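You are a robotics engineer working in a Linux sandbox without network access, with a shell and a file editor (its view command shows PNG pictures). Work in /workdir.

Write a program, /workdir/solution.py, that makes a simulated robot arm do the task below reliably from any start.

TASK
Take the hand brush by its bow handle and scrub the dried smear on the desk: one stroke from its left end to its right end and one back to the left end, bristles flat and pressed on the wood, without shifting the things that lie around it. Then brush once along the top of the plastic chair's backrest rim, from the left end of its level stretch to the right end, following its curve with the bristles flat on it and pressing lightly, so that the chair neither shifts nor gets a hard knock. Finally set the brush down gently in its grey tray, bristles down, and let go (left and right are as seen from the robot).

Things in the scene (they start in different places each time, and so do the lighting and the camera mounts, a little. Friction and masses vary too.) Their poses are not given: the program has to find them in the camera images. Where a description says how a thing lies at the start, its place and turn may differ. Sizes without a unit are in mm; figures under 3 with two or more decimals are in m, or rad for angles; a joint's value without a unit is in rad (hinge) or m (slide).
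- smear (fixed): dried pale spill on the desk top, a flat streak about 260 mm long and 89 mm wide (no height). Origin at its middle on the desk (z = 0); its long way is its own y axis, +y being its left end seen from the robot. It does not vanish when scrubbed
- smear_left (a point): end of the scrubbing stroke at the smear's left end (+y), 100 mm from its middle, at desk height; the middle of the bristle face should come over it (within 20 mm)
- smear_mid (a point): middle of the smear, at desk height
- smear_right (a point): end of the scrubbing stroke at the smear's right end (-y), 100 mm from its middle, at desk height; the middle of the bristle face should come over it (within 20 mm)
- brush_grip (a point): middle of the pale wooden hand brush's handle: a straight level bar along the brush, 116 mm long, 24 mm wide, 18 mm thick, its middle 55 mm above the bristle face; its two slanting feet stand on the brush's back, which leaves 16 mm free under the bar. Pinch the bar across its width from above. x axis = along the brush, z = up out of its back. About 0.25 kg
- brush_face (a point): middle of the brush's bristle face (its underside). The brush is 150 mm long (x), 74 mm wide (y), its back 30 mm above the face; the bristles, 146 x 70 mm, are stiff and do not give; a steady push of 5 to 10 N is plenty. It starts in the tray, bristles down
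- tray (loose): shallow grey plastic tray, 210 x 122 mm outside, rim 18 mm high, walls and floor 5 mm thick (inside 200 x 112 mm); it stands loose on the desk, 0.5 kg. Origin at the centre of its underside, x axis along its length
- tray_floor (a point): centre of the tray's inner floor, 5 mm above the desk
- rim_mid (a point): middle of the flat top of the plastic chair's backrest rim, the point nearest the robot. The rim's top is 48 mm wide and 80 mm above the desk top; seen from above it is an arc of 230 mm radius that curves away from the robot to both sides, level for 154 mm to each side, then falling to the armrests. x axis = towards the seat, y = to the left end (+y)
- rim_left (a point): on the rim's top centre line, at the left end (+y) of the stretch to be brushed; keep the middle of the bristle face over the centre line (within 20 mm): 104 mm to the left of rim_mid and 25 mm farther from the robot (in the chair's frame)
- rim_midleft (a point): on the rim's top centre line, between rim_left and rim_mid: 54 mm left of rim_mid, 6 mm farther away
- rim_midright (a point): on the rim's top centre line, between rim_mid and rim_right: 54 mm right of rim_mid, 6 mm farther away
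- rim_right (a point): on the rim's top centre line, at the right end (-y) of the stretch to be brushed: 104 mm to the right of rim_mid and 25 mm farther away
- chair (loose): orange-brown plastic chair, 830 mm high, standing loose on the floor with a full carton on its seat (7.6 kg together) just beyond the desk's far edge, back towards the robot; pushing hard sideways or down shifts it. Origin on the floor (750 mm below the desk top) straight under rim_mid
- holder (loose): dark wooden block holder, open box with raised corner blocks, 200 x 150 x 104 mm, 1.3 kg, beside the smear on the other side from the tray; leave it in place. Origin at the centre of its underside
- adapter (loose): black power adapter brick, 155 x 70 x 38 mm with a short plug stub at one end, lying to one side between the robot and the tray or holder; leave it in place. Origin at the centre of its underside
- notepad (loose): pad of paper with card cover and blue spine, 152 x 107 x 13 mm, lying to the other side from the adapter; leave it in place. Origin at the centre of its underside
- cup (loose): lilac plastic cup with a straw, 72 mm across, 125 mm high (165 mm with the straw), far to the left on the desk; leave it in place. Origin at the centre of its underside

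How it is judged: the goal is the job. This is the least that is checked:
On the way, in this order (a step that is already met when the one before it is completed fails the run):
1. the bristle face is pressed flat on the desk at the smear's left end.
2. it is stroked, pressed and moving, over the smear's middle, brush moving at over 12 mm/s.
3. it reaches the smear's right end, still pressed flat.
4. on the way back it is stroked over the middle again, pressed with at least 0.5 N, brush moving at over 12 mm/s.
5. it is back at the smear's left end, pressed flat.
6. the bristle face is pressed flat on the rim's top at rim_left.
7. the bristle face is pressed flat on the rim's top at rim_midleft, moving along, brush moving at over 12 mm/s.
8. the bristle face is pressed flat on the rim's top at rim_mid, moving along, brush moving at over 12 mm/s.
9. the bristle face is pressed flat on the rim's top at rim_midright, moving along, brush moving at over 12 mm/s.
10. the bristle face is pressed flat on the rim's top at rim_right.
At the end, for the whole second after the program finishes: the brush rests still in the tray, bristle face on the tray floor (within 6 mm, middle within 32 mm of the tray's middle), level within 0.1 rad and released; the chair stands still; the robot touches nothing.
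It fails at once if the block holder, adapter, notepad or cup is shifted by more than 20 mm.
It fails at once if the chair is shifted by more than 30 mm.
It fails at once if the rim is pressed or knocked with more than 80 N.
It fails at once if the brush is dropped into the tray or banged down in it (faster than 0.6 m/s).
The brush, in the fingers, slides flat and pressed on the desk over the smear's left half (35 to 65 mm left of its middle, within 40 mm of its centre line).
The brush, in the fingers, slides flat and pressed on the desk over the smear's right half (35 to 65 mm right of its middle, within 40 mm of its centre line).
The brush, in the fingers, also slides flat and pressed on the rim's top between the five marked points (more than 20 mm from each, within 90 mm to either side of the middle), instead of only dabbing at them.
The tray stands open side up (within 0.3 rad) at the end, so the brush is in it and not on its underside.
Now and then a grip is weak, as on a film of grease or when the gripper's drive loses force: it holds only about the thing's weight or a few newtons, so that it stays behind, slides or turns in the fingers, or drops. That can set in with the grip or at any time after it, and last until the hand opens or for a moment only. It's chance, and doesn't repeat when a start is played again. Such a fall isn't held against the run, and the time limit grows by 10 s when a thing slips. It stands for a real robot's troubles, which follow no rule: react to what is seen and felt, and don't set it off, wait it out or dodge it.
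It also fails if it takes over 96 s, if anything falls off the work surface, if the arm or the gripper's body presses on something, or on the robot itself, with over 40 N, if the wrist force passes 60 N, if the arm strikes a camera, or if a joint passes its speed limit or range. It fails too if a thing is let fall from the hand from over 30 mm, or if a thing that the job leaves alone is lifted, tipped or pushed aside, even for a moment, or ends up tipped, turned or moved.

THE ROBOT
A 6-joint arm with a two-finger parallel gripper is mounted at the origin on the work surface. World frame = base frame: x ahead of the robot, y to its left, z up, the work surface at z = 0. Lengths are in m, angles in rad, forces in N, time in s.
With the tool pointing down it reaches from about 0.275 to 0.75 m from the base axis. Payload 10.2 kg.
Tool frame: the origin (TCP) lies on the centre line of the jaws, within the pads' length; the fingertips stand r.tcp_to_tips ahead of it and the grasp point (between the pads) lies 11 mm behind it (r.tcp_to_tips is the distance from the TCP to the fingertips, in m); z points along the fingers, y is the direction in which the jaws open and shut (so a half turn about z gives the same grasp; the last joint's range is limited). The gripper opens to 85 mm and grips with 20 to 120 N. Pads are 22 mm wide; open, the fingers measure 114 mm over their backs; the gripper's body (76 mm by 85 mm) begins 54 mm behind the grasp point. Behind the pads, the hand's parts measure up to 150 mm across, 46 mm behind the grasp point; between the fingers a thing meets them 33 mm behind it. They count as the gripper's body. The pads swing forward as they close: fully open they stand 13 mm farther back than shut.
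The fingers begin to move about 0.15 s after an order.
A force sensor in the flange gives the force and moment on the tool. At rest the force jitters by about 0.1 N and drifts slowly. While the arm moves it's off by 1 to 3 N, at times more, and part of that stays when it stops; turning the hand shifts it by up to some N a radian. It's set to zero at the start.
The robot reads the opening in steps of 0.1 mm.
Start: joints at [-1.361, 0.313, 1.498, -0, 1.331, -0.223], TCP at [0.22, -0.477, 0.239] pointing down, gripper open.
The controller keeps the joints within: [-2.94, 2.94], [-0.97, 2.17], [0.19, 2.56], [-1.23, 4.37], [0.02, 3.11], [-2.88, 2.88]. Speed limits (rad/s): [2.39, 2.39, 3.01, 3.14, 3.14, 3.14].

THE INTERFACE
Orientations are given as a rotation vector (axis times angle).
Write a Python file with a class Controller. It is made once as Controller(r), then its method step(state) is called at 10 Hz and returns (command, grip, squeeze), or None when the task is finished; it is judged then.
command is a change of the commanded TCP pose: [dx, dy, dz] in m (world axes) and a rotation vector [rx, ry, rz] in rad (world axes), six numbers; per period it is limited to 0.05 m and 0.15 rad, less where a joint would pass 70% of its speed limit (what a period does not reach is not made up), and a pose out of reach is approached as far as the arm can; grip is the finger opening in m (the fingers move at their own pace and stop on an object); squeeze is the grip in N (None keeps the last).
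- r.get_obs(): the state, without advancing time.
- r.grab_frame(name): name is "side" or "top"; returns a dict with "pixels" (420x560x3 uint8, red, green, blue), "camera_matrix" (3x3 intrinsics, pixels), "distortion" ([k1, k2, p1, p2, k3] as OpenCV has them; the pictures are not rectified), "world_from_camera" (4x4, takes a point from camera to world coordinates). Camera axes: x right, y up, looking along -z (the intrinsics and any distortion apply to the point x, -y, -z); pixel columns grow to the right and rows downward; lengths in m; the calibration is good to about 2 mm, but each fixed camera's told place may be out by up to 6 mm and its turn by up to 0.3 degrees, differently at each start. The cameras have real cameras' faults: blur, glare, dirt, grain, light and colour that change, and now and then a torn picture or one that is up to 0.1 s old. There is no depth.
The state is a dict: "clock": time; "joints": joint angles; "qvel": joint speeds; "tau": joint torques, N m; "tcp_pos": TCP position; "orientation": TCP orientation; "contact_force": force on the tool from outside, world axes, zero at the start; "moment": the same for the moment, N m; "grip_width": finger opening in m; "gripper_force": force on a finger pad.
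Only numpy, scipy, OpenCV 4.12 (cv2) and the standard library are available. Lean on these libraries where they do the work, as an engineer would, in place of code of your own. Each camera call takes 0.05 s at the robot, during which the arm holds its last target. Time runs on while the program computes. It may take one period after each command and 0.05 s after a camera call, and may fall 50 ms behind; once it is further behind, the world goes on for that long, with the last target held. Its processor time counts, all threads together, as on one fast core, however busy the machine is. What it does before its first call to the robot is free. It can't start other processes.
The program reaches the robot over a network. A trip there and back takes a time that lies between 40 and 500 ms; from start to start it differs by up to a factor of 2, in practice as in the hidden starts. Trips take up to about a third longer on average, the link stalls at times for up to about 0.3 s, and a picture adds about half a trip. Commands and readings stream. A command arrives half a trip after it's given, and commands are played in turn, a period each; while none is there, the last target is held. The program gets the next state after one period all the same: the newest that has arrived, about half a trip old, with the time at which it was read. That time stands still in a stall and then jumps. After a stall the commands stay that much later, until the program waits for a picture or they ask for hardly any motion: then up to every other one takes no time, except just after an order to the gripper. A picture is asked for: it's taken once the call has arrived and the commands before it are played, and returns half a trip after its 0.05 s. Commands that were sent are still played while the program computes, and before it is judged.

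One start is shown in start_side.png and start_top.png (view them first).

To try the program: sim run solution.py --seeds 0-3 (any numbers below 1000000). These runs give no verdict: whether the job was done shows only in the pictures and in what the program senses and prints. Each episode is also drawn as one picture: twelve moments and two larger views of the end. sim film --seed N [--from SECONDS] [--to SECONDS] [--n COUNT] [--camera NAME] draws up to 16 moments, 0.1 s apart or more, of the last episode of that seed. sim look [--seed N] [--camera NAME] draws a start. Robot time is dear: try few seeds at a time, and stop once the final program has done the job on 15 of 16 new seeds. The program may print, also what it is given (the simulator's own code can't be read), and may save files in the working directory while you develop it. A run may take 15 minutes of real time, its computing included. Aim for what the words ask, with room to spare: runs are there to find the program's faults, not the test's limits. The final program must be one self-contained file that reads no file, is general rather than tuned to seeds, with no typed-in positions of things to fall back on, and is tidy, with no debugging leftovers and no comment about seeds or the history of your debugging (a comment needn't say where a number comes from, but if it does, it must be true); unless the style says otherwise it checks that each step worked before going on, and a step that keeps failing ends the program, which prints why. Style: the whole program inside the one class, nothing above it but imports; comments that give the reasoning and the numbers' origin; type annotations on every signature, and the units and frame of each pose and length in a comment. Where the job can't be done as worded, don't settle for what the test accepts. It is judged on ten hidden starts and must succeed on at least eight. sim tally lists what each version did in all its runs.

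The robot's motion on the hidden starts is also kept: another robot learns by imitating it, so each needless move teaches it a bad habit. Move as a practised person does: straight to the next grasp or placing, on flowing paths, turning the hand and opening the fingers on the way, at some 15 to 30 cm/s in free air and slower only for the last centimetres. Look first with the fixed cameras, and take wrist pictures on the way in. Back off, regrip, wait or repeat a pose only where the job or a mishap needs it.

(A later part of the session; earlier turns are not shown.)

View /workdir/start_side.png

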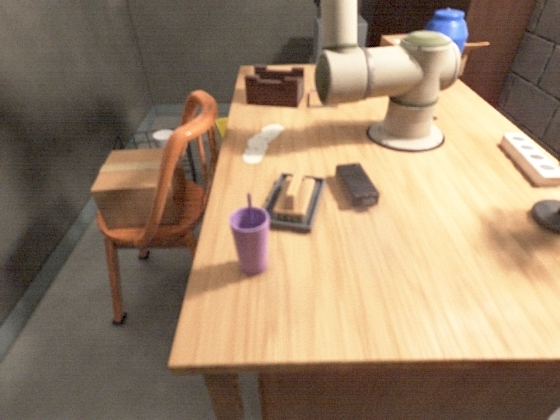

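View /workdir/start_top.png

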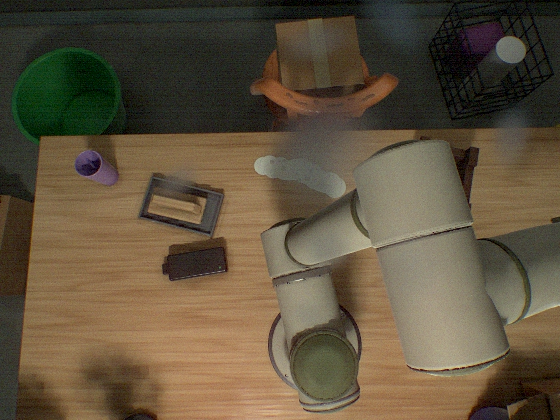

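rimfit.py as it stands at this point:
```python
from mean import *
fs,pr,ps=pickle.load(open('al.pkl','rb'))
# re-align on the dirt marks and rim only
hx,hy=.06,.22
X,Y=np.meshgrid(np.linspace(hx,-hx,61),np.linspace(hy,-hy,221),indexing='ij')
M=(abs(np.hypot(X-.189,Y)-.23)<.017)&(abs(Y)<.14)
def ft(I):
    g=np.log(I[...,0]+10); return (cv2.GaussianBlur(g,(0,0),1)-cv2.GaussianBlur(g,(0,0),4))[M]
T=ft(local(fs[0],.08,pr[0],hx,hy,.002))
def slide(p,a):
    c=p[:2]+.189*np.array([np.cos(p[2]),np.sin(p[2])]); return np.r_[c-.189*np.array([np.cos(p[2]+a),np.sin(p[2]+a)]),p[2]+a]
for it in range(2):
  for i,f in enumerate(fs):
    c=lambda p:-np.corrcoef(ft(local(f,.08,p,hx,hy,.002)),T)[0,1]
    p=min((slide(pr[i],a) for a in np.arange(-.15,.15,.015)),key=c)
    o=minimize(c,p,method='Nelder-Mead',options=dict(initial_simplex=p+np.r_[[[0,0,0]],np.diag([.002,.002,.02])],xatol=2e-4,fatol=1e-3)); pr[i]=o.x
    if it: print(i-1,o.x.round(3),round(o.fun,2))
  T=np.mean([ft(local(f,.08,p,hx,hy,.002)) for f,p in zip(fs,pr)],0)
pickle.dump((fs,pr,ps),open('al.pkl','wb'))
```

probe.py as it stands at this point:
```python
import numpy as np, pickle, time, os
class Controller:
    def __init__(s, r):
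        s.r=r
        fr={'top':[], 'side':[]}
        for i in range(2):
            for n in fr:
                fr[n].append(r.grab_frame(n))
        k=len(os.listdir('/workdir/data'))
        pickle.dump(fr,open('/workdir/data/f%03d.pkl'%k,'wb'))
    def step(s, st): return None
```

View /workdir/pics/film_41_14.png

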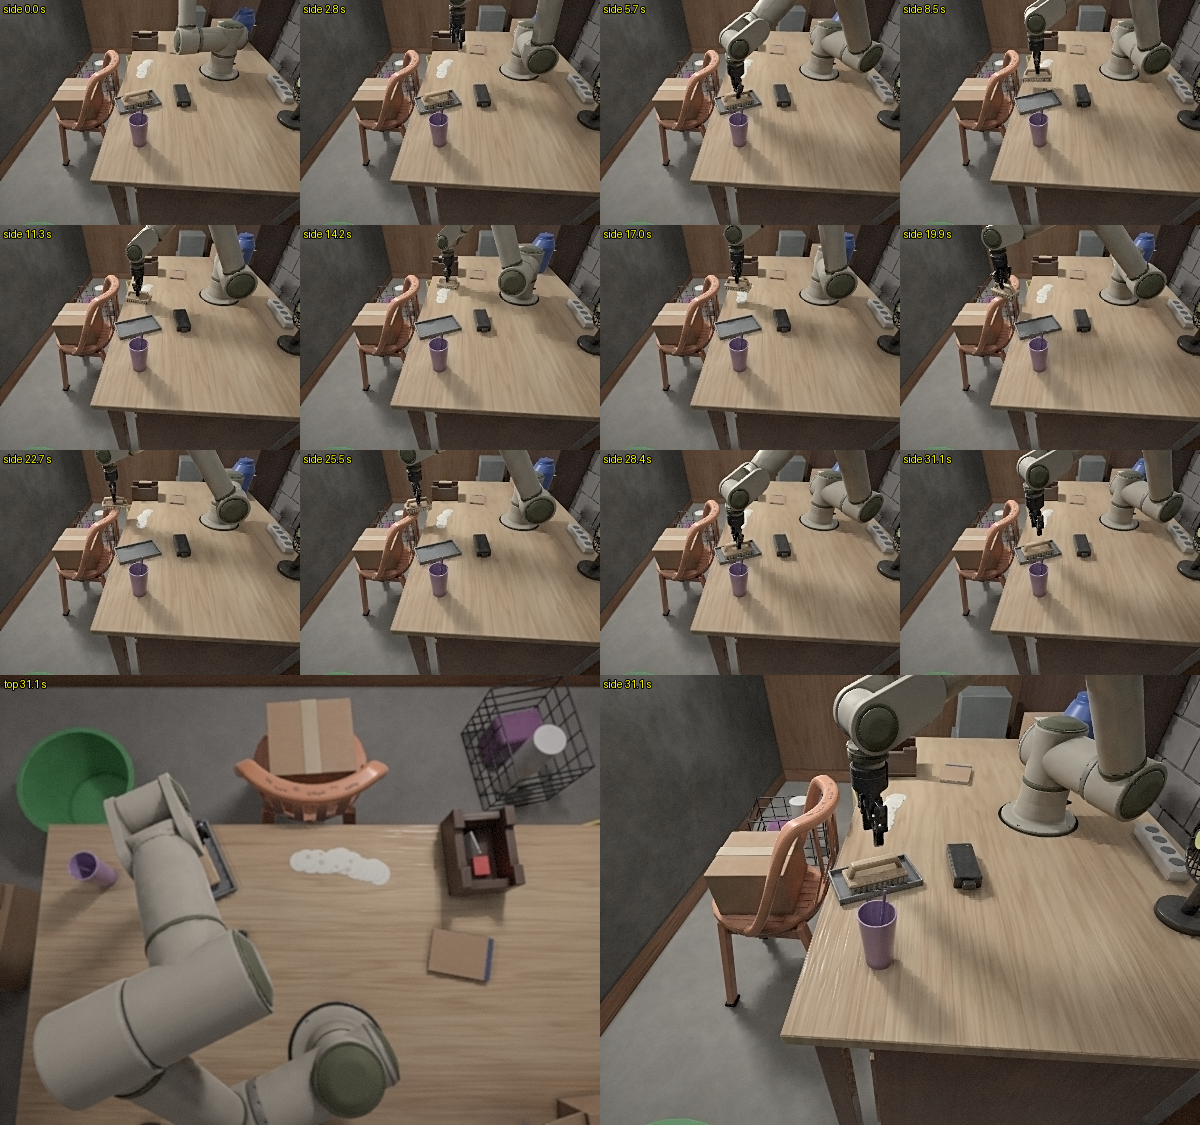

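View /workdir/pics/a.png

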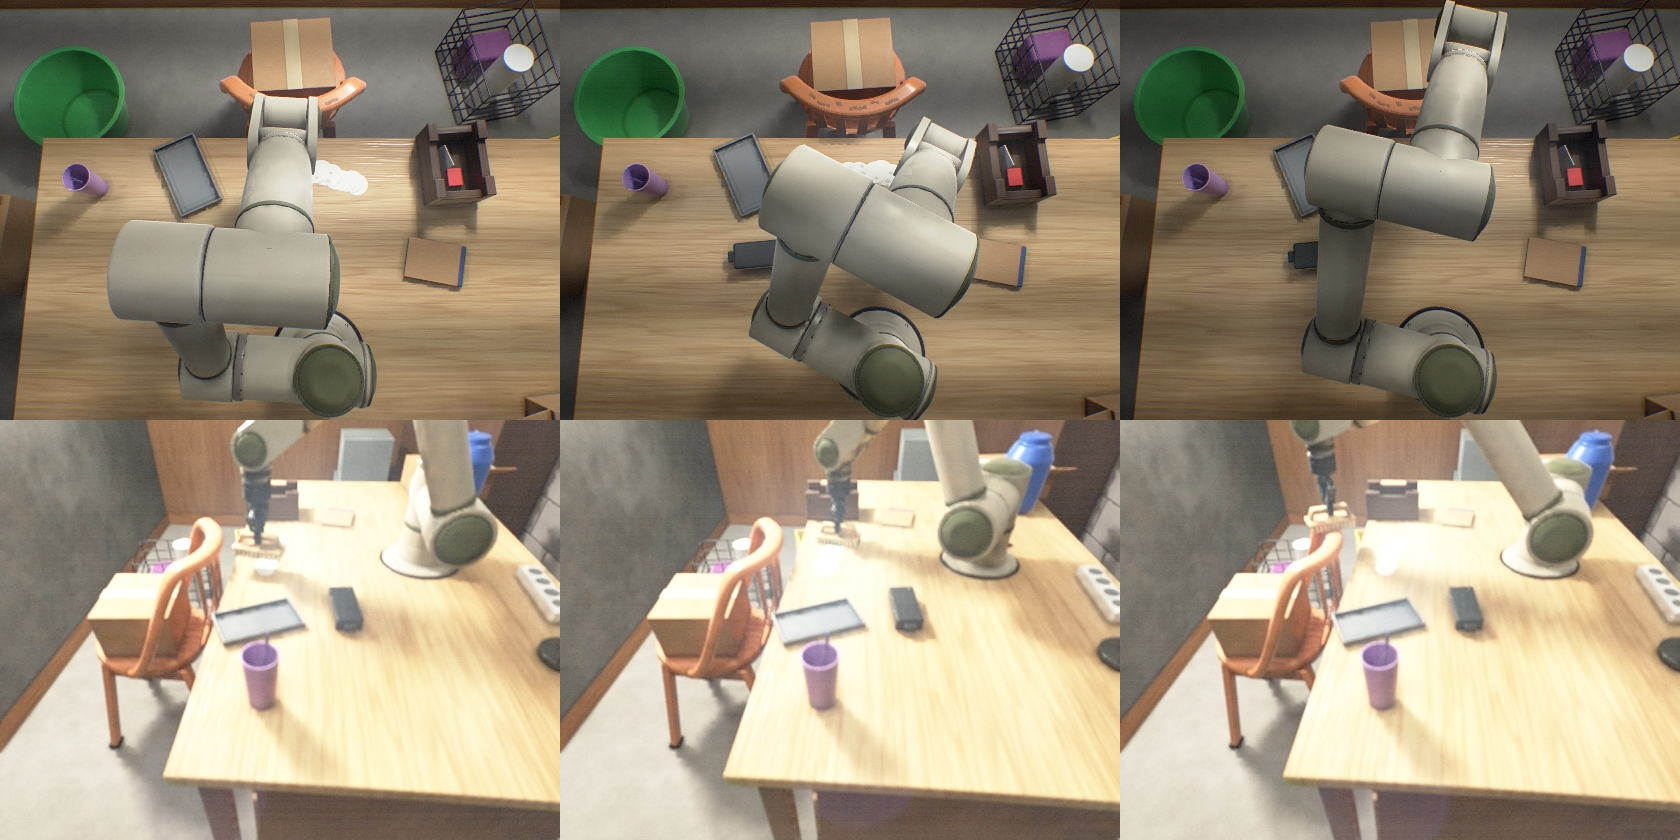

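```bash
cd /workdir; cat > solution.py <<'E'
import itertools
from typing import Any, Callable, Generator, Optional

import cv2
import numpy as np
from scipy.interpolate import BSpline
from scipy.optimize import least_squares, minimize
from scipy.spatial.transform import Rotation


class Controller:
    """Scrub the smear with the hand brush, brush along the chair's rim, put the brush back in its tray.

    Lengths are in m, angles in rad, forces in N and times in s, in the world frame, unless noted.
    A planar pose is (x, y, yaw) of a thing's own frame. A hand pose is (x, y, z, yaw) of the TCP, with the
    tool pointing down and its x axis, which lies along the held brush, at that yaw.

    The job is one generator that yields the hand pose for each period. The brush is held across both
    strokes: its 150 mm then cover the smear's width, it overhangs the stroke's ends by only 37 mm, and
    the drag pushes the handle against a pad instead of along the pads.
    """

    class Lost(Exception):
        """The brush is no longer between the fingers."""

    class Failed(Exception):
        """The job cannot go on; the text says why."""

    Motion = Generator[np.ndarray, None, None]

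    # ---- The things. Lengths [m] in each thing's own frame; from the task unless noted.
    STROKE_END = 0.100          # the stroke's ends from the smear's middle
    STROKE_END_LEAST = 0.088    # 12 of the 20 mm allowed are given up when the tray is in the way
    RIM_HEIGHT = 0.080
    RIM_RADIUS = 0.230
    # [rad of arc] The brush's middle goes 4 mm past rim_left and rim_right (0.47), so that the
    # bristles reach to within 10 mm of the ends of the level stretch.
    RIM_END = 0.487
    TRAY_FLOOR_HEIGHT = 0.005
    # Measured in averaged top pictures: the smear is 15 round blots, 15 mm apart along its y axis, and
    # the rim bears scuff marks (x, y from rim_mid), which tell where along the plain arc its middle is.
    BLOT_X = np.array([-16, -9, -14, -2, -6, -5, 7, 15, 6, 9, 1, 0, 0, 4, -2]) / 1000
    BLOT_RADIUS = np.array([27, 29, 28, 29, 30, 27, 32, 32, 31, 32, 31, 30, 30, 32, 31]) / 1000
    SCUFFS = np.array([[37, 114], [29, 106], [15, 94], [12, 89], [9, 78], [6, 67], [12, 42], [9, 36], [-2, 6],
                       [1, -6], [-2, -19], [3, -31], [17, -52], [17, -64], [13, -90], [18, -98], [22, -106],
                       [25, -117]]) / 1000
    BASE_RING_RADIUS = 0.1175   # the dark ring round the robot's foot, measured in the pictures
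    # Boxes (x0, x1, y0, y1, z0, z1) [mm] with a colour class for their x faces, y faces and top. The
    # brush's are 1 to 2 mm undersize for its rounded edges. Class 0 is the desk, 1 the floor beyond it.
    TRAY_FLOOR = ((-105, 105, -61, 61, 0, 5), (2, 2, 2))
    TRAY_WALLS = (((100, 105, -61, 61, 0, 18), (3, 4, 5)), ((-105, -100, -61, 61, 0, 18), (3, 4, 5)),
                  ((-105, 105, 56, 61, 0, 18), (3, 4, 5)), ((-105, 105, -61, -56, 0, 18), (3, 4, 5)))
    BRUSH = (((-71, 71, -33, 33, 0, 18), (6, 6, 6)), ((-74, 74, -36, 36, 18, 30), (7, 8, 9)),
             ((55, 67, -11, 11, 30, 50), (7, 10, 11)), ((-67, -55, -11, 11, 30, 50), (7, 10, 11)),
             ((-57, 57, -11, 11, 47, 63), (7, 10, 11)))
    CLASSES = 12
    # Corners of a box's +x, -x, +y, -y and top faces, numbered as itertools.product lists them.
    FACES = np.array([[4, 5, 7, 6], [0, 1, 3, 2], [2, 3, 7, 6], [0, 1, 5, 4], [1, 3, 7, 5]])
    CELL = 0.002                # [m] a pixel of a plan view; the top camera's is about 2.7 mm

    # ---- The hand and its motion.
    PERIOD = 0.1
    GRIP_HEIGHT = 0.044         # TCP above the bristle face: the bar's 55 mm less 11 mm to the grasp point
    OPEN = 0.085
    AJAR = 0.045                # clear of the 24 mm handle, yet the brush cannot topple out
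    HANDLE_WIDTHS = (0.019, 0.028)  # openings that mean the handle is pinched; it reads 23 mm
    SQUEEZE = 30.0              # over ten times the brush's weight, and it still gives way in a knock
    DESK_PUSH = 8.0
    RIM_PUSH = 6.0
    TRAY_PUSH = 4.0             # little more than the brush's weight
    # [m/N a period] The arm gives 0.1 mm/N (measured), so a quarter of the error goes each period:
    # steady with the two or three periods that a command takes to show in the readings.
    PUSH_GAIN = 2.5e-5
    SLIP = 0.0015               # contact heights repeat to 0.2 mm, so this much means the brush has slid
    LOW_CARRY = 0.055           # bristle face: over the tray (18 mm) and the adapter (38 mm)
    HIGH_CARRY = 0.118          # bristle face: over the rim (80 mm) and the holder (104 mm)
    FREE_SPEED = 0.28
    DESK_SPEED = 0.13
    RIM_SPEED = 0.10
    ACCELERATION = 0.7
    TURN_SPEED = 1.3
    TRIES = 4

    def __init__(self, r: Any) -> None:
        cv2.setNumThreads(1)
        self.r = r
        self.state: dict = {}
        self.fresh = True                       # the state is newer than the one before (no stall)
        self.hand = np.zeros(4)                 # commanded hand pose
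        self.last_move = np.zeros(4)            # its change in the last period
        self.opening = self.OPEN
        self.holding = False
        self.loose = False                      # the pads' force has been seen to give out
        self.reach = self.GRIP_HEIGHT           # TCP above the bristle face in the present grip
        self.along = 0.0                        # the brush's middle from the TCP, along the tool's x axis
        self.hanging: list[float] = []          # vertical force readings with the brush in the air
        self.shifts: dict[str, np.ndarray] = {}  # [pixels] each camera's mounting error
        self.smear = self.rim = self.tray = self.brush = np.zeros(3)   # planar poses
        self.brush_level = self.TRAY_FLOOR_HEIGHT   # height of what the brush last stood on
        self.desk_edge = 0.0                    # world x of the desk's far edge
        self.seen_from_afar = False             # tray and brush have been placed by the side camera only
        self.script = self.job()

    def step(self, state: dict) -> Optional[tuple[np.ndarray, float, float]]:
        self.fresh = state["clock"] > self.state.get("clock", -1.0)
        self.state = state
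        try:
            pose = next(self.script)
        except StopIteration:
            return None
        except self.Failed as why:
            print(f"Stopped: {why}.")
            return None
        self.last_move, self.hand = pose - self.hand, pose
        return np.r_[self.last_move[:3], 0.0, 0.0, self.last_move[3]], self.opening, self.SQUEEZE

    # ------------------------------------------------------------------ the job

    def job(self) -> Motion:
        yield from self.survey()
        for name, task in (("scrub the smear", self.scrub), ("brush the rim", self.brush_rim),
                           ("put the brush back", self.put_back)):
            for _ in range(self.TRIES):
                try:
                    if not self.holding:
                        yield from self.pick_up()
                    yield from task()
                    break
                except self.Lost as why:
                    print(f"While trying to {name}: {why}.")
                    yield from self.trace_brush()
                    if task == self.put_back and self.brush_in_tray():
                        break
            else:
                raise self.Failed(f"could not {name} in {self.TRIES} tries")
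        print("Done: smear scrubbed, rim brushed, brush in its tray.")

    def survey(self) -> Motion:
        """Find everything from where the arm starts. A spoilt picture is simply taken again."""
        for _ in range(self.TRIES):
            self.shifts.clear()
            try:
                top = self.picture("top")
                self.smear, self.rim = self.find_smear(top), self.find_rim(top)
                self.desk_edge = self.find_desk_edge(top)
                # The elbow hides the desk's right part from above, so a tray there takes the side camera.
                frame, (rough, score) = top, self.spot_tray(top, 1)
                self.seen_from_afar = score < 0.42
                if self.seen_from_afar:
                    frame = self.picture("side")
                    rough, score = self.spot_tray(frame, -1)
                    self.require(score > 0.24, "the tray is not to be seen")
                self.tray, self.brush = self.fit_tray_and_brush(frame, rough)
                break
            except self.Failed as why:
                trouble = why
        else:
            raise trouble
        self.state = self.r.get_obs()
        x_axis = Rotation.from_rotvec(self.state["orientation"]).as_matrix()[:, 0]
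        self.hand = np.r_[self.state["tcp_pos"], np.arctan2(x_axis[1], x_axis[0])]
        yield from ()

    def pick_up(self) -> Motion:
        """Come down on the handle with open fingers and pinch it."""
        self.opening = self.OPEN
        goal = np.r_[self.brush[:2], self.brush_level + self.GRIP_HEIGHT, self.grasp_yaw()]
        above = goal[:3] + [0, 0, 0.085]
        via = [above, goal[:3] + [0, 0, 0.035]]
        if np.linalg.norm(goal[:2] - self.hand[:2]) > 0.4:
            # A long way bows outwards, off the base, and keeps its height while the holder may be below.
            middle = (self.hand[:2] + goal[:2]) / 2
            via.insert(0, np.r_[middle * max(1.0, 0.47 / np.linalg.norm(middle)), max(self.hand[2], above[2])])
        idle = self.state["contact_force"][2]
        for pose in self.timed(self.curve(via, goal), self.FREE_SPEED, landing=0.06):
            yield pose
            if pose[2] < above[2] and self.state["contact_force"][2] - idle > 12.0:
                self.brush_level = np.nan
                raise self.Lost("the fingers met something on the way down")
        self.along = 0.0
        yield from self.pinch(self.brush_level)

    def scrub(self) -> Motion:
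        """Left end, right end and back, pressed on the desk."""
        yaw = self.nearest_yaw(self.smear[2], self.smear)

        def at(y: float) -> np.ndarray:
            """Hand pose with the bristle face on the desk, y [m] to the left of the smear's middle."""
            return self.hand_for(np.r_[self.place(self.smear, [0.0, y]), yaw], 0.0)

        landing = min(self.room_towards(1), self.STROKE_END)
        yield from self.carry(at(landing), 0.0, self.DESK_PUSH)
        if self.seen_from_afar:
            # The top camera now sees the tray. What the side camera was out by, it was out by for the
            # brush as well; the jaws have put that right across the handle, but not along it.
            before = self.tray
            if self.refit_tray("top"):
                error = self.tray[:2] - before[:2]
                self.along = float(error @ [np.cos(self.brush_yaw), np.sin(self.brush_yaw)])
            self.seen_from_afar = False
        rooms = self.room_towards(1), self.room_towards(-1)
        left, right = np.clip(rooms, self.STROKE_END_LEAST, self.STROKE_END)
        crowded = min(rooms) < self.STROKE_END_LEAST
        if crowded:
            print("The tray lies at the smear's very end: the brush may have to nudge it aside.")
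        for y in (left, -right, left):
            if np.linalg.norm(at(y)[:2] - self.hand[:2]) > 0.006:
                yield from self.stroke(np.linspace(self.hand, at(y), 100), self.DESK_SPEED, 0.0, self.DESK_PUSH)
        if crowded:
            # The arm now hides the left of the desk from above.
            self.refit_tray("side" if self.tray[1] > self.smear[1] else "top")

    def brush_rim(self) -> Motion:
        """One stroke from left to right along the arc, the brush pointing at the arc's centre."""
        arc = np.linspace(self.RIM_END, -self.RIM_END, 100)
        line = self.place(self.rim, self.RIM_RADIUS * np.c_[1 - np.cos(arc), np.sin(arc)])
        yaws = self.nearest_yaw(self.rim[2], self.rim) - arc
        path = np.array([self.hand_for(pose, self.RIM_HEIGHT) for pose in np.c_[line, yaws]])
        yield from self.carry(path[0], self.RIM_HEIGHT, self.RIM_PUSH)
        yield from self.stroke(path, self.RIM_SPEED, self.RIM_HEIGHT, self.RIM_PUSH)

    def put_back(self) -> Motion:
        """Stand the brush in the middle of the tray, let go and lift the hand clear."""
        level = self.TRAY_FLOOR_HEIGHT
        goal = self.hand_for(np.r_[self.tray[:2], self.nearest_yaw(self.tray[2], self.tray)], level)
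        yield from self.carry(goal, level, self.TRAY_PUSH, regrip=False)
        # The floor is 5 mm above the desk and 13 mm below the tray's rim, so the height tells it's inside.
        seated = abs(self.height_error(level)) < 2 * self.SLIP
        yield from self.let_go(self.AJAR + 0.015)
        if not seated:
            self.brush_level = np.nan
            raise self.Lost("the brush came to rest at the wrong height")
        yield from self.timed(np.linspace(self.hand, self.hand + [0, 0, 0.07, 0], 50), self.FREE_SPEED)

    def trace_brush(self) -> Motion:
        """After a loss: get the open hand clear and learn where the brush now is."""
        last_held = self.state["tcp_pos"].copy()
        self.holding, self.opening = False, self.OPEN
        yield from self.brake()
        stayed = np.linalg.norm(last_held[:2] - self.brush[:2]) < 0.015
        if stayed and np.isfinite(self.brush_level):
            # It slid out while being lifted straight up, so it stands where it stood.
            rise = max(self.brush_level + self.GRIP_HEIGHT + 0.05 - self.hand[2], 0.0)
            if rise > 0.005:
                yield from self.timed(np.linspace(self.hand, self.hand + [0, 0, rise, 0], 50), self.FREE_SPEED)
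            yield from self.until(lambda: self.state["grip_width"] > self.AJAR, 2.0, "the fingers do not open")
            return
        # Swung 0.75 rad to the left of a place and drawn in, the arm no longer hides it from above.
        swing = 0.75
        bearing = np.arctan2(last_held[1], last_held[0]) + swing
        view = np.array([0.42 * np.cos(bearing), 0.42 * np.sin(bearing), 0.22, self.hand[3] + swing])
        yield from self.timed(self.curve([np.r_[self.hand[:2], 0.22]], view), self.FREE_SPEED)
        for _ in range(self.TRIES):
            if self.find_fallen_brush(self.picture("top"), last_held[:2]):
                return
        raise self.Failed("the brush is not to be seen standing on its bristles")

    # ------------------------------------------------------------------ handling the brush

    def pinch(self, level: float) -> Motion:
        """Close on the handle of the brush, which stands at height `level`, until the pads bear fully."""
        for _ in range(self.TRIES):
            self.opening = 0.0
            widths = []
            while len(widths) < 12 and not (len(widths) > 2 and self.state["gripper_force"] > 0.7 * self.SQUEEZE
                                            and abs(widths[-1] - widths[-2]) < 0.001):
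                yield self.hand
                widths += [self.state["grip_width"]] * self.fresh
            if not self.HANDLE_WIDTHS[0] < widths[-1] < self.HANDLE_WIDTHS[1]:
                self.brush_level = np.nan
                raise self.Lost(f"the fingers closed to {widths[-1] * 1000:.0f} mm, not on the handle")
            if self.state["gripper_force"] > 0.7 * self.SQUEEZE:
                self.holding, self.loose = True, False
                self.reach = self.state["tcp_pos"][2] - level
                self.brush_yaw = self.hand[3]
                return
            print("The pads bear only weakly: gripping again.")
            yield from self.let_go(self.AJAR)
        raise self.Failed("the gripper gives no force")

    def let_go(self, opening: float) -> Motion:
        self.holding, self.opening = False, opening
        yield from self.until(lambda: self.state["grip_width"] > 0.034, 2.0, "the fingers do not open")

    def regrip(self, level: float) -> Motion:
        """With the brush on a surface at height `level`: let it settle flat and take it afresh."""
        print("The brush is slipping in the fingers: gripping again.")
        yield from self.let_go(self.AJAR)
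        goal = np.r_[self.hand[:2], level + self.GRIP_HEIGHT, self.hand[3]]
        yield from np.linspace(self.hand, goal, 2 + int(abs(goal[2] - self.hand[2]) / 0.005))[1:]
        yield from self.pinch(level)

    def carry(self, goal: np.ndarray, level: float, push: float, regrip: bool = True) -> Motion:
        """Lift the brush, take it to the hand pose `goal` and press it on the surface at height `level`."""
        start = self.hand
        self.brush, self.brush_level = start[[0, 1, 3]], round(start[2] - self.reach, 3)
        # High wherever the rim is near; otherwise low, so that a brush that slips has little way to fall.
        from_rim, to_rim = self.brush_level > self.RIM_HEIGHT / 2, level > self.RIM_HEIGHT / 2
        height = self.reach + (self.HIGH_CARRY if from_rim or to_rim else self.LOW_CARRY)
        end_height = self.reach + (self.HIGH_CARRY if to_rim else self.LOW_CARRY + level)
        via = [start[:3] + [0, 0, 0.015], np.r_[start[:2], height]]
        if from_rim:
            # Leave the gap between chair and desk at once, not along it.
            via.append(np.r_[self.desk_edge - 0.08, 0.7 * start[1] + 0.3 * goal[1], height])
        via += [np.r_[goal[:2], end_height], goal[:3] + [0, 0, 0.018]]
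        self.hanging = []
        for pose in self.timed(self.curve(via, goal), self.FREE_SPEED, landing=0.02):
            yield from self.hold_on(pose)
            if self.state["tcp_pos"][2] > start[2] + 0.01 or self.hanging:
                near = np.linalg.norm(pose[:2] - goal[:2]) < 0.02
                if near and self.hanging and self.push() > push + 2.0:
                    # Touched early: take back the commands that were still on their way.
                    yield from self.hold_on(np.r_[pose[:2], self.state["tcp_pos"][2] - 0.0005, pose[3]])
                    break
                self.hanging.append(self.state["contact_force"][2])
        yield from self.press(level, push)
        if regrip:
            yield from self.keep_grip(level, push)

    def press(self, level: float, push: float) -> Motion:
        """Build up the push on the surface at height `level`; return early if the fingers slide instead."""
        good = 0
        for _ in range(50):
            yield from self.hold_on(self.pressed(self.hand, push))
            still = abs(self.state["tcp_pos"][2] - self.hand[2]) < 0.002
            good = good + self.fresh if still and abs(self.push() - push) < 0.4 * push else 0
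            if good >= 2 or (self.height_error(level) < -2 * self.SLIP and self.push() > 1.5):
                return
            self.require(self.height_error(level) > -0.01, "the brush finds no surface where one was seen")
        raise self.Failed("the push does not settle")

    def slipping(self, level: float) -> bool:
        return self.loose or abs(self.height_error(level)) > self.SLIP

    def keep_grip(self, level: float, push: float) -> Motion:
        """Regrip on the surface at height `level` for as long as the brush does not sit firm and flat."""
        for _ in range(self.TRIES):
            if not self.slipping(level):
                return
            yield from self.regrip(level)
            yield from self.press(level, push)
        raise self.Failed("the brush keeps slipping in the fingers")

    def stroke(self, path: np.ndarray, speed: float, level: float, push: float) -> Motion:
        """Slide along the hand poses `path`, pressed on the surface at height `level`."""
        for _ in range(self.TRIES):
            light = 0
            for pose in self.timed(path, speed):
                yield from self.hold_on(self.pressed(pose, push))
                light = light + self.fresh if self.push() < 1.0 else 0
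                self.require(light < 8, "the bristles have lost the surface")
                if self.slipping(level):
                    break
            else:
                return
            yield from self.keep_grip(level, push)
            path = path[np.argmin(np.linalg.norm(path[:, :2] - self.hand[:2], axis=1)):]
            if len(path) < 3:
                return
        raise self.Failed("the brush keeps slipping in the fingers")

    def hold_on(self, pose: np.ndarray) -> Motion:
        """One period with the brush in the hand, watching the grip."""
        yield pose
        if self.state["grip_width"] < self.HANDLE_WIDTHS[0]:
            raise self.Lost("the brush slipped out of the fingers")
        self.loose |= (self.state["gripper_force"] < 0.5 * self.SQUEEZE
                       or self.state["grip_width"] > self.HANDLE_WIDTHS[1])

    def push(self) -> float:
        """Force [N] of the bristles on the surface. The median of the last readings in the air is the zero:
        it holds the brush's weight and the sensor's present offset, and little of the accelerations."""
        return self.state["contact_force"][2] - float(np.median(self.hanging[-20:]))

    def pressed(self, pose: np.ndarray, push: float) -> np.ndarray:
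        """The hand pose `pose` at the height that brings the force nearer to `push`."""
        change = np.clip(self.PUSH_GAIN * (self.push() - push), -0.0004, 0.001) * self.fresh
        return np.r_[pose[:2], self.hand[2] + change, pose[3]]

    def height_error(self, level: float) -> float:
        """How far [m] the hand is above where it should be with the bristles flat at height `level`."""
        return self.state["tcp_pos"][2] - self.reach - level

    def until(self, done: Callable[[], bool], patience: float, trouble: str) -> Motion:
        for _ in range(round(patience / self.PERIOD)):
            yield self.hand
            if done():
                return
        raise self.Failed(trouble)

    def require(self, condition: bool, trouble: str) -> None:
        if not condition:
            raise self.Failed(trouble)

    # ------------------------------------------------------------------ paths

    @staticmethod
    def place(pose: np.ndarray, points: Any) -> np.ndarray:
        """Take points (..., 2 or 3) [m] from the frame of a planar pose into the world."""
        placed = np.array(points, float)
        c, s = np.cos(pose[2]), np.sin(pose[2])
        placed[..., :2] = placed[..., :2] @ np.array([[c, s], [-s, c]]) + pose[:2]
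        return placed

    def local(self, pose: np.ndarray, points: np.ndarray) -> np.ndarray:
        """Take world points (..., 2) [m] into the frame of a planar pose."""
        return self.place(np.array([0.0, 0.0, -pose[2]]), points - pose[:2])

    def hand_for(self, brush: np.ndarray, level: float) -> np.ndarray:
        """Hand pose that puts the held brush at the planar pose `brush`, its face at height `level`."""
        return np.r_[self.place(brush, [-self.along, 0.0]), level + self.reach, brush[2]]

    @staticmethod
    def wrist_angle(yaw: Any, where: np.ndarray) -> Any:
        """The last joint's angle with the hand at `yaw` over the world point `where`. The 0.116 m are
        the TCP's offset from the plane of the arm, worked out from the start pose."""
        base = np.arctan2(where[1], where[0]) - np.arcsin(0.116 / np.hypot(where[0], where[1]))
        return base + np.pi / 2 - yaw

    def yaw_choices(self, yaw: float, where: np.ndarray) -> np.ndarray:
        """The brush is the same either way round: all such yaws that the last joint allows at `where`."""
        yaws = yaw + np.pi * np.arange(-3, 4)
        return yaws[np.abs(self.wrist_angle(yaws, where)) < 2.7]

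    def nearest_yaw(self, yaw: float, where: np.ndarray, start: Optional[float] = None) -> float:
        """Of these, the least turn from `start` (the hand's yaw if none is given)."""
        yaws = self.yaw_choices(yaw, where)
        return float(yaws[np.argmin(np.abs(yaws - (self.hand[3] if start is None else start)))])

    def grasp_yaw(self) -> float:
        """The way round that takes the least turning to reach the brush and then the smear."""
        return float(min(self.yaw_choices(self.brush[2], self.brush), key=lambda yaw: abs(yaw - self.hand[3])
                         + abs(yaw - self.nearest_yaw(self.smear[2], self.smear, yaw))))

    def room_towards(self, side: int) -> float:
        """How far [m] from the smear's middle the brush can go to the left (1) or right (-1), 4 mm clear of the tray."""
        corners = np.array([[-1, -1], [1, -1], [1, 1], [-1, 1]]) * [0.105, 0.061]
        outline = np.linspace(corners, np.roll(corners, 1, axis=0), 100).reshape(-1, 2)
        x, y = self.local(self.smear, self.place(self.tray, outline)).T
        return float(np.min(side * y[(np.abs(x) < 0.085) & (side * y > 0)], initial=1.0)) - 0.037 - 0.004

    def curve(self, via: list[np.ndarray], goal: np.ndarray) -> np.ndarray:
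        """Hand poses from here to `goal`, cutting the corners at the world points `via`. The hand turns
        only as it travels sideways, so it goes into and out of the tray square."""
        points = np.array([self.hand[:3], *via, goal[:3]])
        knots = np.r_[0, 0, np.linspace(0, 1, len(points) - 1), 1, 1]
        path = BSpline(knots, points, 2)(np.linspace(0, 1, 300))
        sideways = np.r_[0, np.cumsum(np.linalg.norm(np.diff(path[:, :2], axis=0), axis=1) + 1e-7)]
        share = (1 - np.cos(np.pi * sideways / sideways[-1])) / 2
        return np.c_[path, self.hand[3] + share * (goal[3] - self.hand[3])]

    def timed(self, path: np.ndarray, speed: float, landing: Optional[float] = None) -> np.ndarray:
        """One hand pose a period along `path`, from rest to rest within the speed and acceleration limits.
        With `landing` [m/s] the last centimetres are slowed down to that speed."""
        # A turn counts as a distance, such that TURN_SPEED and FREE_SPEED take equally long.
        moves = np.diff(path, axis=0) * [1, 1, 1, self.FREE_SPEED / self.TURN_SPEED]
        lengths = np.linalg.norm(moves, axis=1) + 1e-9
        way = np.r_[0, np.cumsum(lengths)]
        bend = np.linalg.norm(np.diff(moves / lengths[:, None], axis=0), axis=1) / lengths[1:]
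        limit = np.r_[0, np.minimum(speed, np.sqrt(1.5 * self.ACCELERATION / (bend + 1e-9))), 0]
        if landing:
            limit = np.minimum(limit, landing + 4.0 * (way[-1] - way))
        speeds = np.sqrt(np.min(limit ** 2 + 2 * self.ACCELERATION * np.abs(way[:, None] - way), axis=1))
        times = np.r_[0, np.cumsum(2 * lengths / (speeds[1:] + speeds[:-1]))]
        ticks = np.linspace(0, times[-1], int(np.ceil(times[-1] / self.PERIOD)) + 1)[1:]
        return np.array([np.interp(ticks, times, column) for column in path.T]).T

    def brake(self) -> Motion:
        """Ease out of the present motion, never downwards."""
        move = self.last_move.copy()
        move[2] = max(move[2], 0.0)
        for share in (0.6, 0.25):
            yield self.hand + share * move

    # ------------------------------------------------------------------ cameras

    def picture(self, name: str) -> dict:
        """A frame with the camera's mounting error taken out. The robot's foot stands at the origin, so
        the shift of its ring in the first picture is that error."""
        frame = dict(self.r.grab_frame(name))
        if name not in self.shifts:
            x, y = self.cells(0.14, 0.14)
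            ring = np.exp(-0.5 * ((np.hypot(x, y) - self.BASE_RING_RADIUS) / 0.003) ** 2)
            # The arcs of it [degrees] that the arm leaves in view at the start.
            arcs = ((40, 150), (-75, -42)) if name == "top" else ((-10, 170),)
            bearing = np.degrees(np.arctan2(y, x))
            in_view = np.any([(bearing > low) & (bearing < high) for low, high in arcs], axis=0)
            dark = -np.log(self.plan_view(frame, np.zeros(2), (0.17, 0.18), 0.003).mean(2) + 10)
            seen, score = self.match(self.contrast(dark, 3, 97), np.zeros(2), self.band(ring, 3) * in_view, np.zeros(1))
            told, found = self.project(frame, np.array([[0, 0, 0.003], [*seen[:2], 0.003]]))
            # The stated errors come to 5 pixels at most; more than that is a false match.
            self.shifts[name] = (found - told) * (score > 0.2 and np.abs(found - told).max() < 5)
        frame["camera_matrix"] = frame["camera_matrix"].copy()
        frame["camera_matrix"][:2, 2] += self.shifts[name]
        return frame

    @staticmethod
    def project(frame: dict, points: np.ndarray) -> np.ndarray:
        """World points (..., 3) [m] to pixels (..., 2), column first."""
        pose = frame["world_from_camera"]
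        seen = (points.reshape(-1, 3) - pose[:3, 3]) @ pose[:3, :3] * [1, -1, -1]
        pixels, _ = cv2.projectPoints(seen, np.zeros(3), np.zeros(3), frame["camera_matrix"], frame["distortion"])
        return pixels.reshape(points.shape[:-1] + (2,))

    def plan_view(self, frame: dict, centre: np.ndarray, half: tuple[float, float], z: float) -> np.ndarray:
        """The level plane at height z within centre +- half [m, world x and y], a CELL to a pixel.
        Columns run along world x and rows along world y, so a yaw is the same in the view."""
        steps = np.round(np.array(half) / self.CELL).astype(int)
        pose = frame["world_from_camera"]
        corner = np.r_[centre[:2] - steps * self.CELL, z]
        ray_from_cell = np.diag([1.0, -1.0, -1.0]) @ pose[:3, :3].T @ np.c_[self.CELL * np.eye(3, 2), corner - pose[:3, 3]]
        maps = cv2.initUndistortRectifyMap(frame["camera_matrix"], frame["distortion"], np.linalg.inv(ray_from_cell),
                                           np.eye(3), 2 * steps + 1, cv2.CV_32FC1)
        return cv2.remap(frame["pixels"].astype(np.float32), *maps, cv2.INTER_LINEAR, borderMode=cv2.BORDER_REPLICATE)

    def cells(self, half_x: float, half_y: float) -> tuple[np.ndarray, np.ndarray]:
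        """x and y [m, a thing's own frame] of each pixel of a template that spans +-half_x, +-half_y."""
        nx, ny = round(half_x / self.CELL), round(half_y / self.CELL)
        return np.meshgrid(np.arange(-nx, nx + 1) * self.CELL, np.arange(-ny, ny + 1) * self.CELL)

    @staticmethod
    def band(image: np.ndarray, coarse: float) -> np.ndarray:
        """Band-pass: drops the grain below a pixel and the shading above `coarse` pixels."""
        image = image.astype(np.float32)
        return cv2.GaussianBlur(image, (0, 0), 1.0) - cv2.GaussianBlur(image, (0, 0), coarse)

    def contrast(self, image: np.ndarray, coarse: float, percentile: float = 90) -> np.ndarray:
        """The band-passed image squashed into -1..1, so that neither the light nor one glaring edge counts."""
        edges = self.band(image, coarse)
        return np.tanh(edges / (np.percentile(np.abs(edges), percentile) + 1e-6)).astype(np.float32)

    def match(self, view: np.ndarray, centre: np.ndarray, template: np.ndarray,
              yaws: np.ndarray) -> tuple[np.ndarray, float]:
        """Planar pose of a template in a plan view about `centre` [m, world], and its score (1 at best).
        A single yaw is taken as known. A hidden part of the thing only lowers the score."""
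        template = (template / np.abs(template).sum()).astype(np.float32)
        size = np.array(template.shape[::-1])
        middle = (np.array(view.shape[::-1]) - 1) / 2

        def warp(pose: np.ndarray, origin: np.ndarray) -> np.ndarray:
            """Template to image, for a pose [cells, cells, rad] about the pixel `origin`."""
            matrix = cv2.getRotationMatrix2D((size - 1) / 2, -np.degrees(pose[2]), 1.0)
            matrix[:, 2] += origin + pose[:2] - (size - 1) / 2
            return matrix

        side = int(np.hypot(*size)) | 1
        peaks = []
        for yaw in yaws:
            turned = cv2.warpAffine(template, warp(np.array([0, 0, yaw]), np.full(2, side // 2)), (side, side))
            _, score, _, at = cv2.minMaxLoc(cv2.filter2D(view, -1, turned, borderType=cv2.BORDER_CONSTANT))
            peaks.append((score, *(at - middle), yaw))
        start = np.array(max(peaks)[1:])
        n = 3 if len(yaws) > 1 else 2

        def cost(free: np.ndarray) -> float:
            matrix = warp(np.r_[free, start[n:]], middle)
            return -float((cv2.warpAffine(view, matrix, size, flags=cv2.INTER_LINEAR | cv2.WARP_INVERSE_MAP) * template).sum())

        simplex = start[:n] + np.vstack([np.zeros(n), np.diag([0.7, 0.7, 0.02][:n])])
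        fit = minimize(cost, start[:n], method="Nelder-Mead", options={"initial_simplex": simplex, "xatol": 0.05})
        pose = np.r_[fit.x, start[n:]]
        return np.r_[centre[:2] + pose[:2] * self.CELL, pose[2]], -fit.fun

    # ------------------------------------------------------------------ finding the things

    def find_smear(self, top: dict) -> np.ndarray:
        """Planar pose of the smear, which is bluer than the wood in any light. Searched for over the
        arm's working range ahead."""
        x, y = self.cells(0.066, 0.152)
        blots = zip(self.BLOT_X, np.linspace(0.105, -0.105, 15), self.BLOT_RADIUS)
        shape = np.any([np.hypot(x - bx, y - by) < radius for bx, by, radius in blots], axis=0)
        centre = np.array([0.45, 0.0])
        view = np.log(self.plan_view(top, centre, (0.16, 0.32), 0.0) + 10)
        pale = self.contrast(view[..., 2] - 0.7 * view[..., 0], 4)
        pose, score = self.match(pale, centre, self.band(shape, 4), np.arange(-0.7, 0.71, 0.07))
        self.require(score > 0.35, "the smear is not to be seen")   # true matches scored 0.55 and more
        return pose

    def find_rim(self, top: dict) -> np.ndarray:
        """Planar pose of rim_mid: the orange arc beyond the smear first, then the scuff marks on it."""
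        x, y = self.cells(0.12, 0.23)
        outwards, along = np.hypot(x - self.RIM_RADIUS, y) - self.RIM_RADIUS, np.arctan2(y, self.RIM_RADIUS - x)
        # As the top camera sees it: with some of its near flank, and out to where it bends down.
        shape = (outwards > -0.022) & (outwards < 0.028) & (np.abs(along) < 0.865)
        centre = self.smear[:2] + [0.2, 0.0]
        view = self.plan_view(top, centre, (0.17, 0.38), self.RIM_HEIGHT)
        orange = self.contrast(view[..., 0] - view[..., 1], 5)
        rough, score = self.match(orange, centre, self.band(shape, 5), np.arange(-0.4, 0.41, 0.05))
        self.require(score > 0.24, "the chair's rim is not to be seen")   # true matches scored 0.36 and more
        scuffs = np.any([np.hypot(x - sx, y - sy) < 0.005 for sx, sy in self.SCUFFS], axis=0)
        dark = self.contrast(-np.log(self.plan_view(top, rough, (0.09, 0.18), self.RIM_HEIGHT)[..., 0] + 10), 3, 70)
        fine, score = self.match(dark, rough, self.band(scuffs, 3) * (np.abs(outwards) < 0.018),
                                 rough[2] + np.arange(-0.12, 0.121, 0.03))
        # The arc alone is good to about 8 mm, which will do when glare hides the marks.
        return fine if score > 0.4 and np.linalg.norm(fine[:2] - rough[:2]) < 0.02 else rough

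    def find_desk_edge(self, top: dict) -> float:
        """World x [m] at which the wood gives way to the grey floor, between smear and rim."""
        centre = (self.smear + self.rim) / 2
        view = self.plan_view(top, centre, (0.09, 0.55), 0.0)
        fall = -np.gradient(np.median(view[..., 0] - view[..., 2], axis=0))
        return float(centre[0] + (np.argmax(fall) - len(fall) // 2) * self.CELL)

    def window(self, frame: dict, centre: np.ndarray, half: float) -> tuple[np.ndarray, np.ndarray, np.ndarray]:
        """The picture of centre +- half [m, world] up to the brush's height, its first pixel and its size."""
        box = self.project(frame, np.array(list(itertools.product(*(centre[:2, None] + [-half, half]), [0, 0.07]))))
        full = np.array(frame["pixels"].shape[1::-1])
        low = np.clip(box.min(0), 0, full - 8).astype(int)
        high = np.clip(box.max(0), low + 8, full).astype(int)
        return frame["pixels"][low[1]:high[1], low[0]:high[0]].astype(np.float32), low, high - low

    def draw(self, frame: dict, origin: np.ndarray, size: np.ndarray, tray: np.ndarray,
             brush: Optional[np.ndarray], level: float = TRAY_FLOOR_HEIGHT) -> np.ndarray:
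        """Each colour class's share of each pixel of a window, with the tray and the brush (if any, its face
        at height `level`) at the given planar poses. Painted back to front, three times oversize."""
        fine = 3
        camera = frame["world_from_camera"][:3, 3]
        eye = self.local(tray, camera[:2])
        in_front = (eye[0] > 0.1, eye[0] < -0.1, eye[1] > 0.056, eye[1] < -0.056)
        parts = [(*self.TRAY_FLOOR, tray, 0.0)]
        parts += [(*wall, tray, 0.0) for wall, near in zip(self.TRAY_WALLS, in_front) if not near]
        parts += [(*part, brush, level) for part in self.BRUSH if brush is not None]
        parts += [(*wall, tray, 0.0) for wall, near in zip(self.TRAY_WALLS, in_front) if near]
        boxes = np.array([self.place(pose, np.array(list(itertools.product(box[:2], box[2:4], box[4:]))) / 1000 + [0, 0, z])
                          for box, _, pose, z in parts])
        beyond = np.array([[0, -0.5, 0], [0, 0.5, 0], [0.25, 0.5, 0], [0.25, -0.5, 0]]) + [self.desk_edge, tray[1], 0]
        pixels = self.project(frame, np.vstack([boxes.reshape(-1, 3), beyond]))
        pixels = np.round(((pixels - origin + 0.5) * fine - 0.5) * 16).astype(np.int32)
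        classes = np.zeros(size[::-1] * fine, np.uint8)
        cv2.fillConvexPoly(classes, pixels[-4:], 1, shift=4)
        for box, outline, (_, colours, _, _) in zip(boxes, pixels[:-4].reshape(-1, 8, 2), parts):
            middles = box[self.FACES].mean(1)
            for face in np.flatnonzero(((middles - box.mean(0)) * (camera - middles)).sum(1) > 0):
                cv2.fillConvexPoly(classes, outline[self.FACES[face]], colours[face // 2], shift=4)
        rows, columns = np.indices(classes.shape, sparse=True)
        index = ((rows // fine) * size[0] + columns // fine) * self.CLASSES + classes
        counts = np.bincount(index.ravel(), minlength=size.prod() * self.CLASSES).reshape(size[1], size[0], -1)
        return cv2.GaussianBlur(counts.astype(np.float32) / fine ** 2, (0, 0), 1.1)

    def spot_tray(self, frame: dict, side: int) -> tuple[np.ndarray, float]:
        """Rough planar pose and score of the tray with the brush in it, on the desk within 0.15 to 0.55 m
        to the left (1) or right (-1) of the smear. Trays scored over 0.5 from above and over 0.3 from
        the side; the holder in their place, seen from above, scored under 0.25."""
        centre = self.smear[:2] + [0.0, 0.35 * side]
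        _, origin, size = self.window(frame, centre, 0.14)
        view, low, span = self.window(frame, centre, 0.36)
        grey = self.contrast(0.5 * np.log(view[..., 2] + 10) - np.log(view[..., 0] + 10), 4)
        offset = self.project(frame, np.r_[centre, 0.01]) + low - origin
        near, far = 0.275, self.desk_edge - 0.05
        area = np.array([[near, -0.2, 0.01], [near, 0.2, 0.01], [far, 0.2, 0.01], [far, -0.2, 0.01]]) + [0, centre[1], 0]
        allowed = np.zeros((span - size + 1)[::-1], np.uint8)
        cv2.fillConvexPoly(allowed, np.round(self.project(frame, area) - offset).astype(np.int32), 1)
        peaks = []
        for yaw in np.linspace(0, np.pi, 20, endpoint=False):
            pose = np.r_[centre, yaw]
            shape = self.band(self.draw(frame, origin, size, pose, pose)[..., 2:7] @ [1, 1, 1, 1, 0.5], 4)
            _, score, _, at = cv2.minMaxLoc(cv2.matchTemplate(grey, shape, cv2.TM_CCORR), allowed)
            peaks.append((score / np.abs(shape).sum(), yaw, *(offset + at)))
        score, yaw, *pixel = max(peaks)
        return np.r_[least_squares(lambda xy: self.project(frame, np.r_[xy, 0.01]) - pixel, centre).x, yaw], score

    def fit(self, frame: dict, centre: np.ndarray, scene: Callable[[np.ndarray], tuple],
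            spread: np.ndarray) -> tuple[np.ndarray, float]:
        """Fit `draw` to the picture about `centre` [m, world]. `scene` turns the unknowns, triples of
        (m, m, rad) that lie about `spread` from zero, into its arguments. Also returns the share of
        the colours' variance that the drawing explains.

        The classes' colours are solved for at every step, so the light does not matter. Shadows are not
        drawn; whitening the misfit makes them count for little beside differences of hue.
        """
        view, origin, size = self.window(frame, centre, 0.15)
        view = cv2.GaussianBlur(view, (0, 0), 0.6)
        unit = np.resize([0.003, 0.003, 0.04], len(spread))   # each moves an edge by about a pixel
        p = np.zeros(len(spread))

        def misfit(p: np.ndarray) -> np.ndarray:
            shares = self.draw(frame, origin, size, *scene(p * unit))[mask]
            colours = np.linalg.solve(shares.T @ shares + 1e-3 * np.eye(self.CLASSES), shares.T @ view[mask])
            return view[mask] - shares @ colours

        def residual(p: np.ndarray) -> np.ndarray:
            # Neighbouring pixels err alike, so the prior is given 12 times the weight of a single one.
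            return np.r_[(misfit(p) @ whiten).ravel(), np.repeat(3 * p * unit / spread, 16)]

        def jacobian(p: np.ndarray) -> np.ndarray:
            return np.array([residual(p + half) - residual(p - half) for half in np.eye(len(p)) / 2]).T

        for _ in range(2):
            things = self.draw(frame, origin, size, *scene(p * unit))[..., 2:].sum(2) > 0.5
            mask = cv2.dilate(things.astype(np.uint8), np.ones((9, 9))) > 0
            whiten = np.linalg.cholesky(np.linalg.inv(np.cov(misfit(p).T) + 4 * np.eye(3)))
            p = least_squares(residual, p, jacobian, loss="soft_l1", max_nfev=6, ftol=1e-3, x_scale=3).x
        return p * unit, float(1 - misfit(p).var(0).sum() / view[mask].var(0).sum())

    def fit_tray_and_brush(self, frame: dict, rough: np.ndarray) -> tuple[np.ndarray, np.ndarray]:
        """Planar poses of both at the start, when the brush was seen to lie some 5 mm and 0.04 rad off the tray's."""
        def scene(p: np.ndarray) -> tuple[np.ndarray, np.ndarray]:
            tray = rough + p[:3]
            return tray, np.r_[self.place(tray, p[3:5]), tray[2] + p[5]]

        p, explained = self.fit(frame, rough, scene, np.array([1.0, 1.0, 10.0, 0.005, 0.004, 0.04]))
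        self.require(explained > 0.3, "tray and brush do not look as they should")
        return scene(p)

    def refit_tray(self, camera: str) -> bool:
        """Correct the pose of the empty tray from a new picture. False, and no change, if none is clear."""
        for _ in range(2):
            p, explained = self.fit(self.picture(camera), self.tray, lambda p: (self.tray + p, None), np.array([1.0, 1.0, 10.0]))
            if explained > 0.45:
                self.tray = self.tray + p
                return True
        return False

    def find_fallen_brush(self, top: dict, near: np.ndarray) -> bool:
        return False

    def brush_in_tray(self) -> bool:
        return False
E
cat > mk.py <<'E'
"""Builds test.py: the solution plus logging and optional fault injection."""
import sys
src=open('solution.py').read().replace('class Controller:','class Base:')
src+='''
import pickle, os, json
class Spy:
    def __init__(s,r,o): s.r=r; s.o=o; s.tcp_to_tips=r.tcp_to_tips
    def get_obs(s): return s.r.get_obs()
    def grab_frame(s,n):
        f=s.r.grab_frame(n); s.o.pics.append((n,len(s.o.log),f)); return f
class Controller(Base):
    def __init__(s,r):
        s.log=[]; s.pics=[]; s.cfg=json.load(open('/workdir/cfg.json')); s.n=0; s.phase=None; s.fired=0
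        super().__init__(Spy(r,s))
    def where(s):
        g=s.script; o=[]
        while g is not None and hasattr(g,'gi_code'): o.append(g.gi_code.co_name); g=g.gi_yieldfrom
        return '/'.join(o[1:3])
    def step(s,st):
        out=super().step(st); w=s.where() if out is not None else 'end'
        s.n=s.n+1 if w==s.phase else 0; s.phase=w
        f=s.cfg.get('fault')
        if f and out is not None:
            if not s.fired and w==f[0] and s.n==f[1]: s.fired=1
            if 0<s.fired<=f[2]: s.fired+=1; out=(out[0],f[3],out[2])
        s.log.append((st,s.hand.copy(),w,s.push() if s.hanging else 0,s.reach))
        if out is None:
            pickle.dump(dict(log=s.log,pics=s.pics,v={k:getattr(s,k) for k in ('smear','rim','tray','brush','along','desk_edge','shifts')}),open('/workdir/logs/%s.pkl'%s.cfg['name'],'wb'))
        return out
'''
open('test.py','w').write(src)
E
mkdir -p logs; cat > go.sh <<'E'
#!/bin/bash
# go.sh seed [name] [fault-json]
echo "{\"name\":\"${2:-$1}\",\"fault\":${3:-null}}" > cfg.json; python3 mk.py; sim run test.py --seeds $1 | grep -v '^1 run'
E
chmod +x go.sh; cat > show_log.py <<'E'
import pickle,sys,numpy as np
np.set_printoptions(suppress=True,linewidth=200)
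d=pickle.load(open(f'logs/{sys.argv[1]}.pkl','rb')); a,b=(float(x) for x in sys.argv[2:4]) if len(sys.argv)>2 else (0,999)
print(d['v'])
for s,c,w,p,r in d['log']:
    if a<=s['clock']<=b: print('%.2f %-22s'%(s['clock'],w),(c[:3]*1000).round(1),'%.2f'%c[3],'z %.1f'%(s['tcp_pos'][2]*1000),s['contact_force'].round(1),'p %.1f w %.1f g %.0f'%(p,s['grip_width']*1000,s['gripper_force']))
E
./go.sh 6; python3 show_log.py 6
```

```text
seed 6: ran (2.37 s, 0.58 s of it while the program computed)
  peaks (forces smoothed over 0.04 s; joint_speed as a share of its limit): {'wrist_N': 0.02, 'joint_speed': 0.0}
  printed:
    Stopped: the chair's rim is not to be seen.
{'smear': array([0., 0., 0.]), 'rim': array([0., 0., 0.]), 'tray': array([0., 0., 0.]), 'brush': array([0., 0., 0.]), 'along': 0.0, 'desk_edge': 0.0, 'shifts': {'top': array([0.77617007, 0.83315311])}}
0.00 end                    [0. 0. 0.] 0.00 z 238.7 [0. 0. 0.] p 0.0 w 85.4 g 0
```

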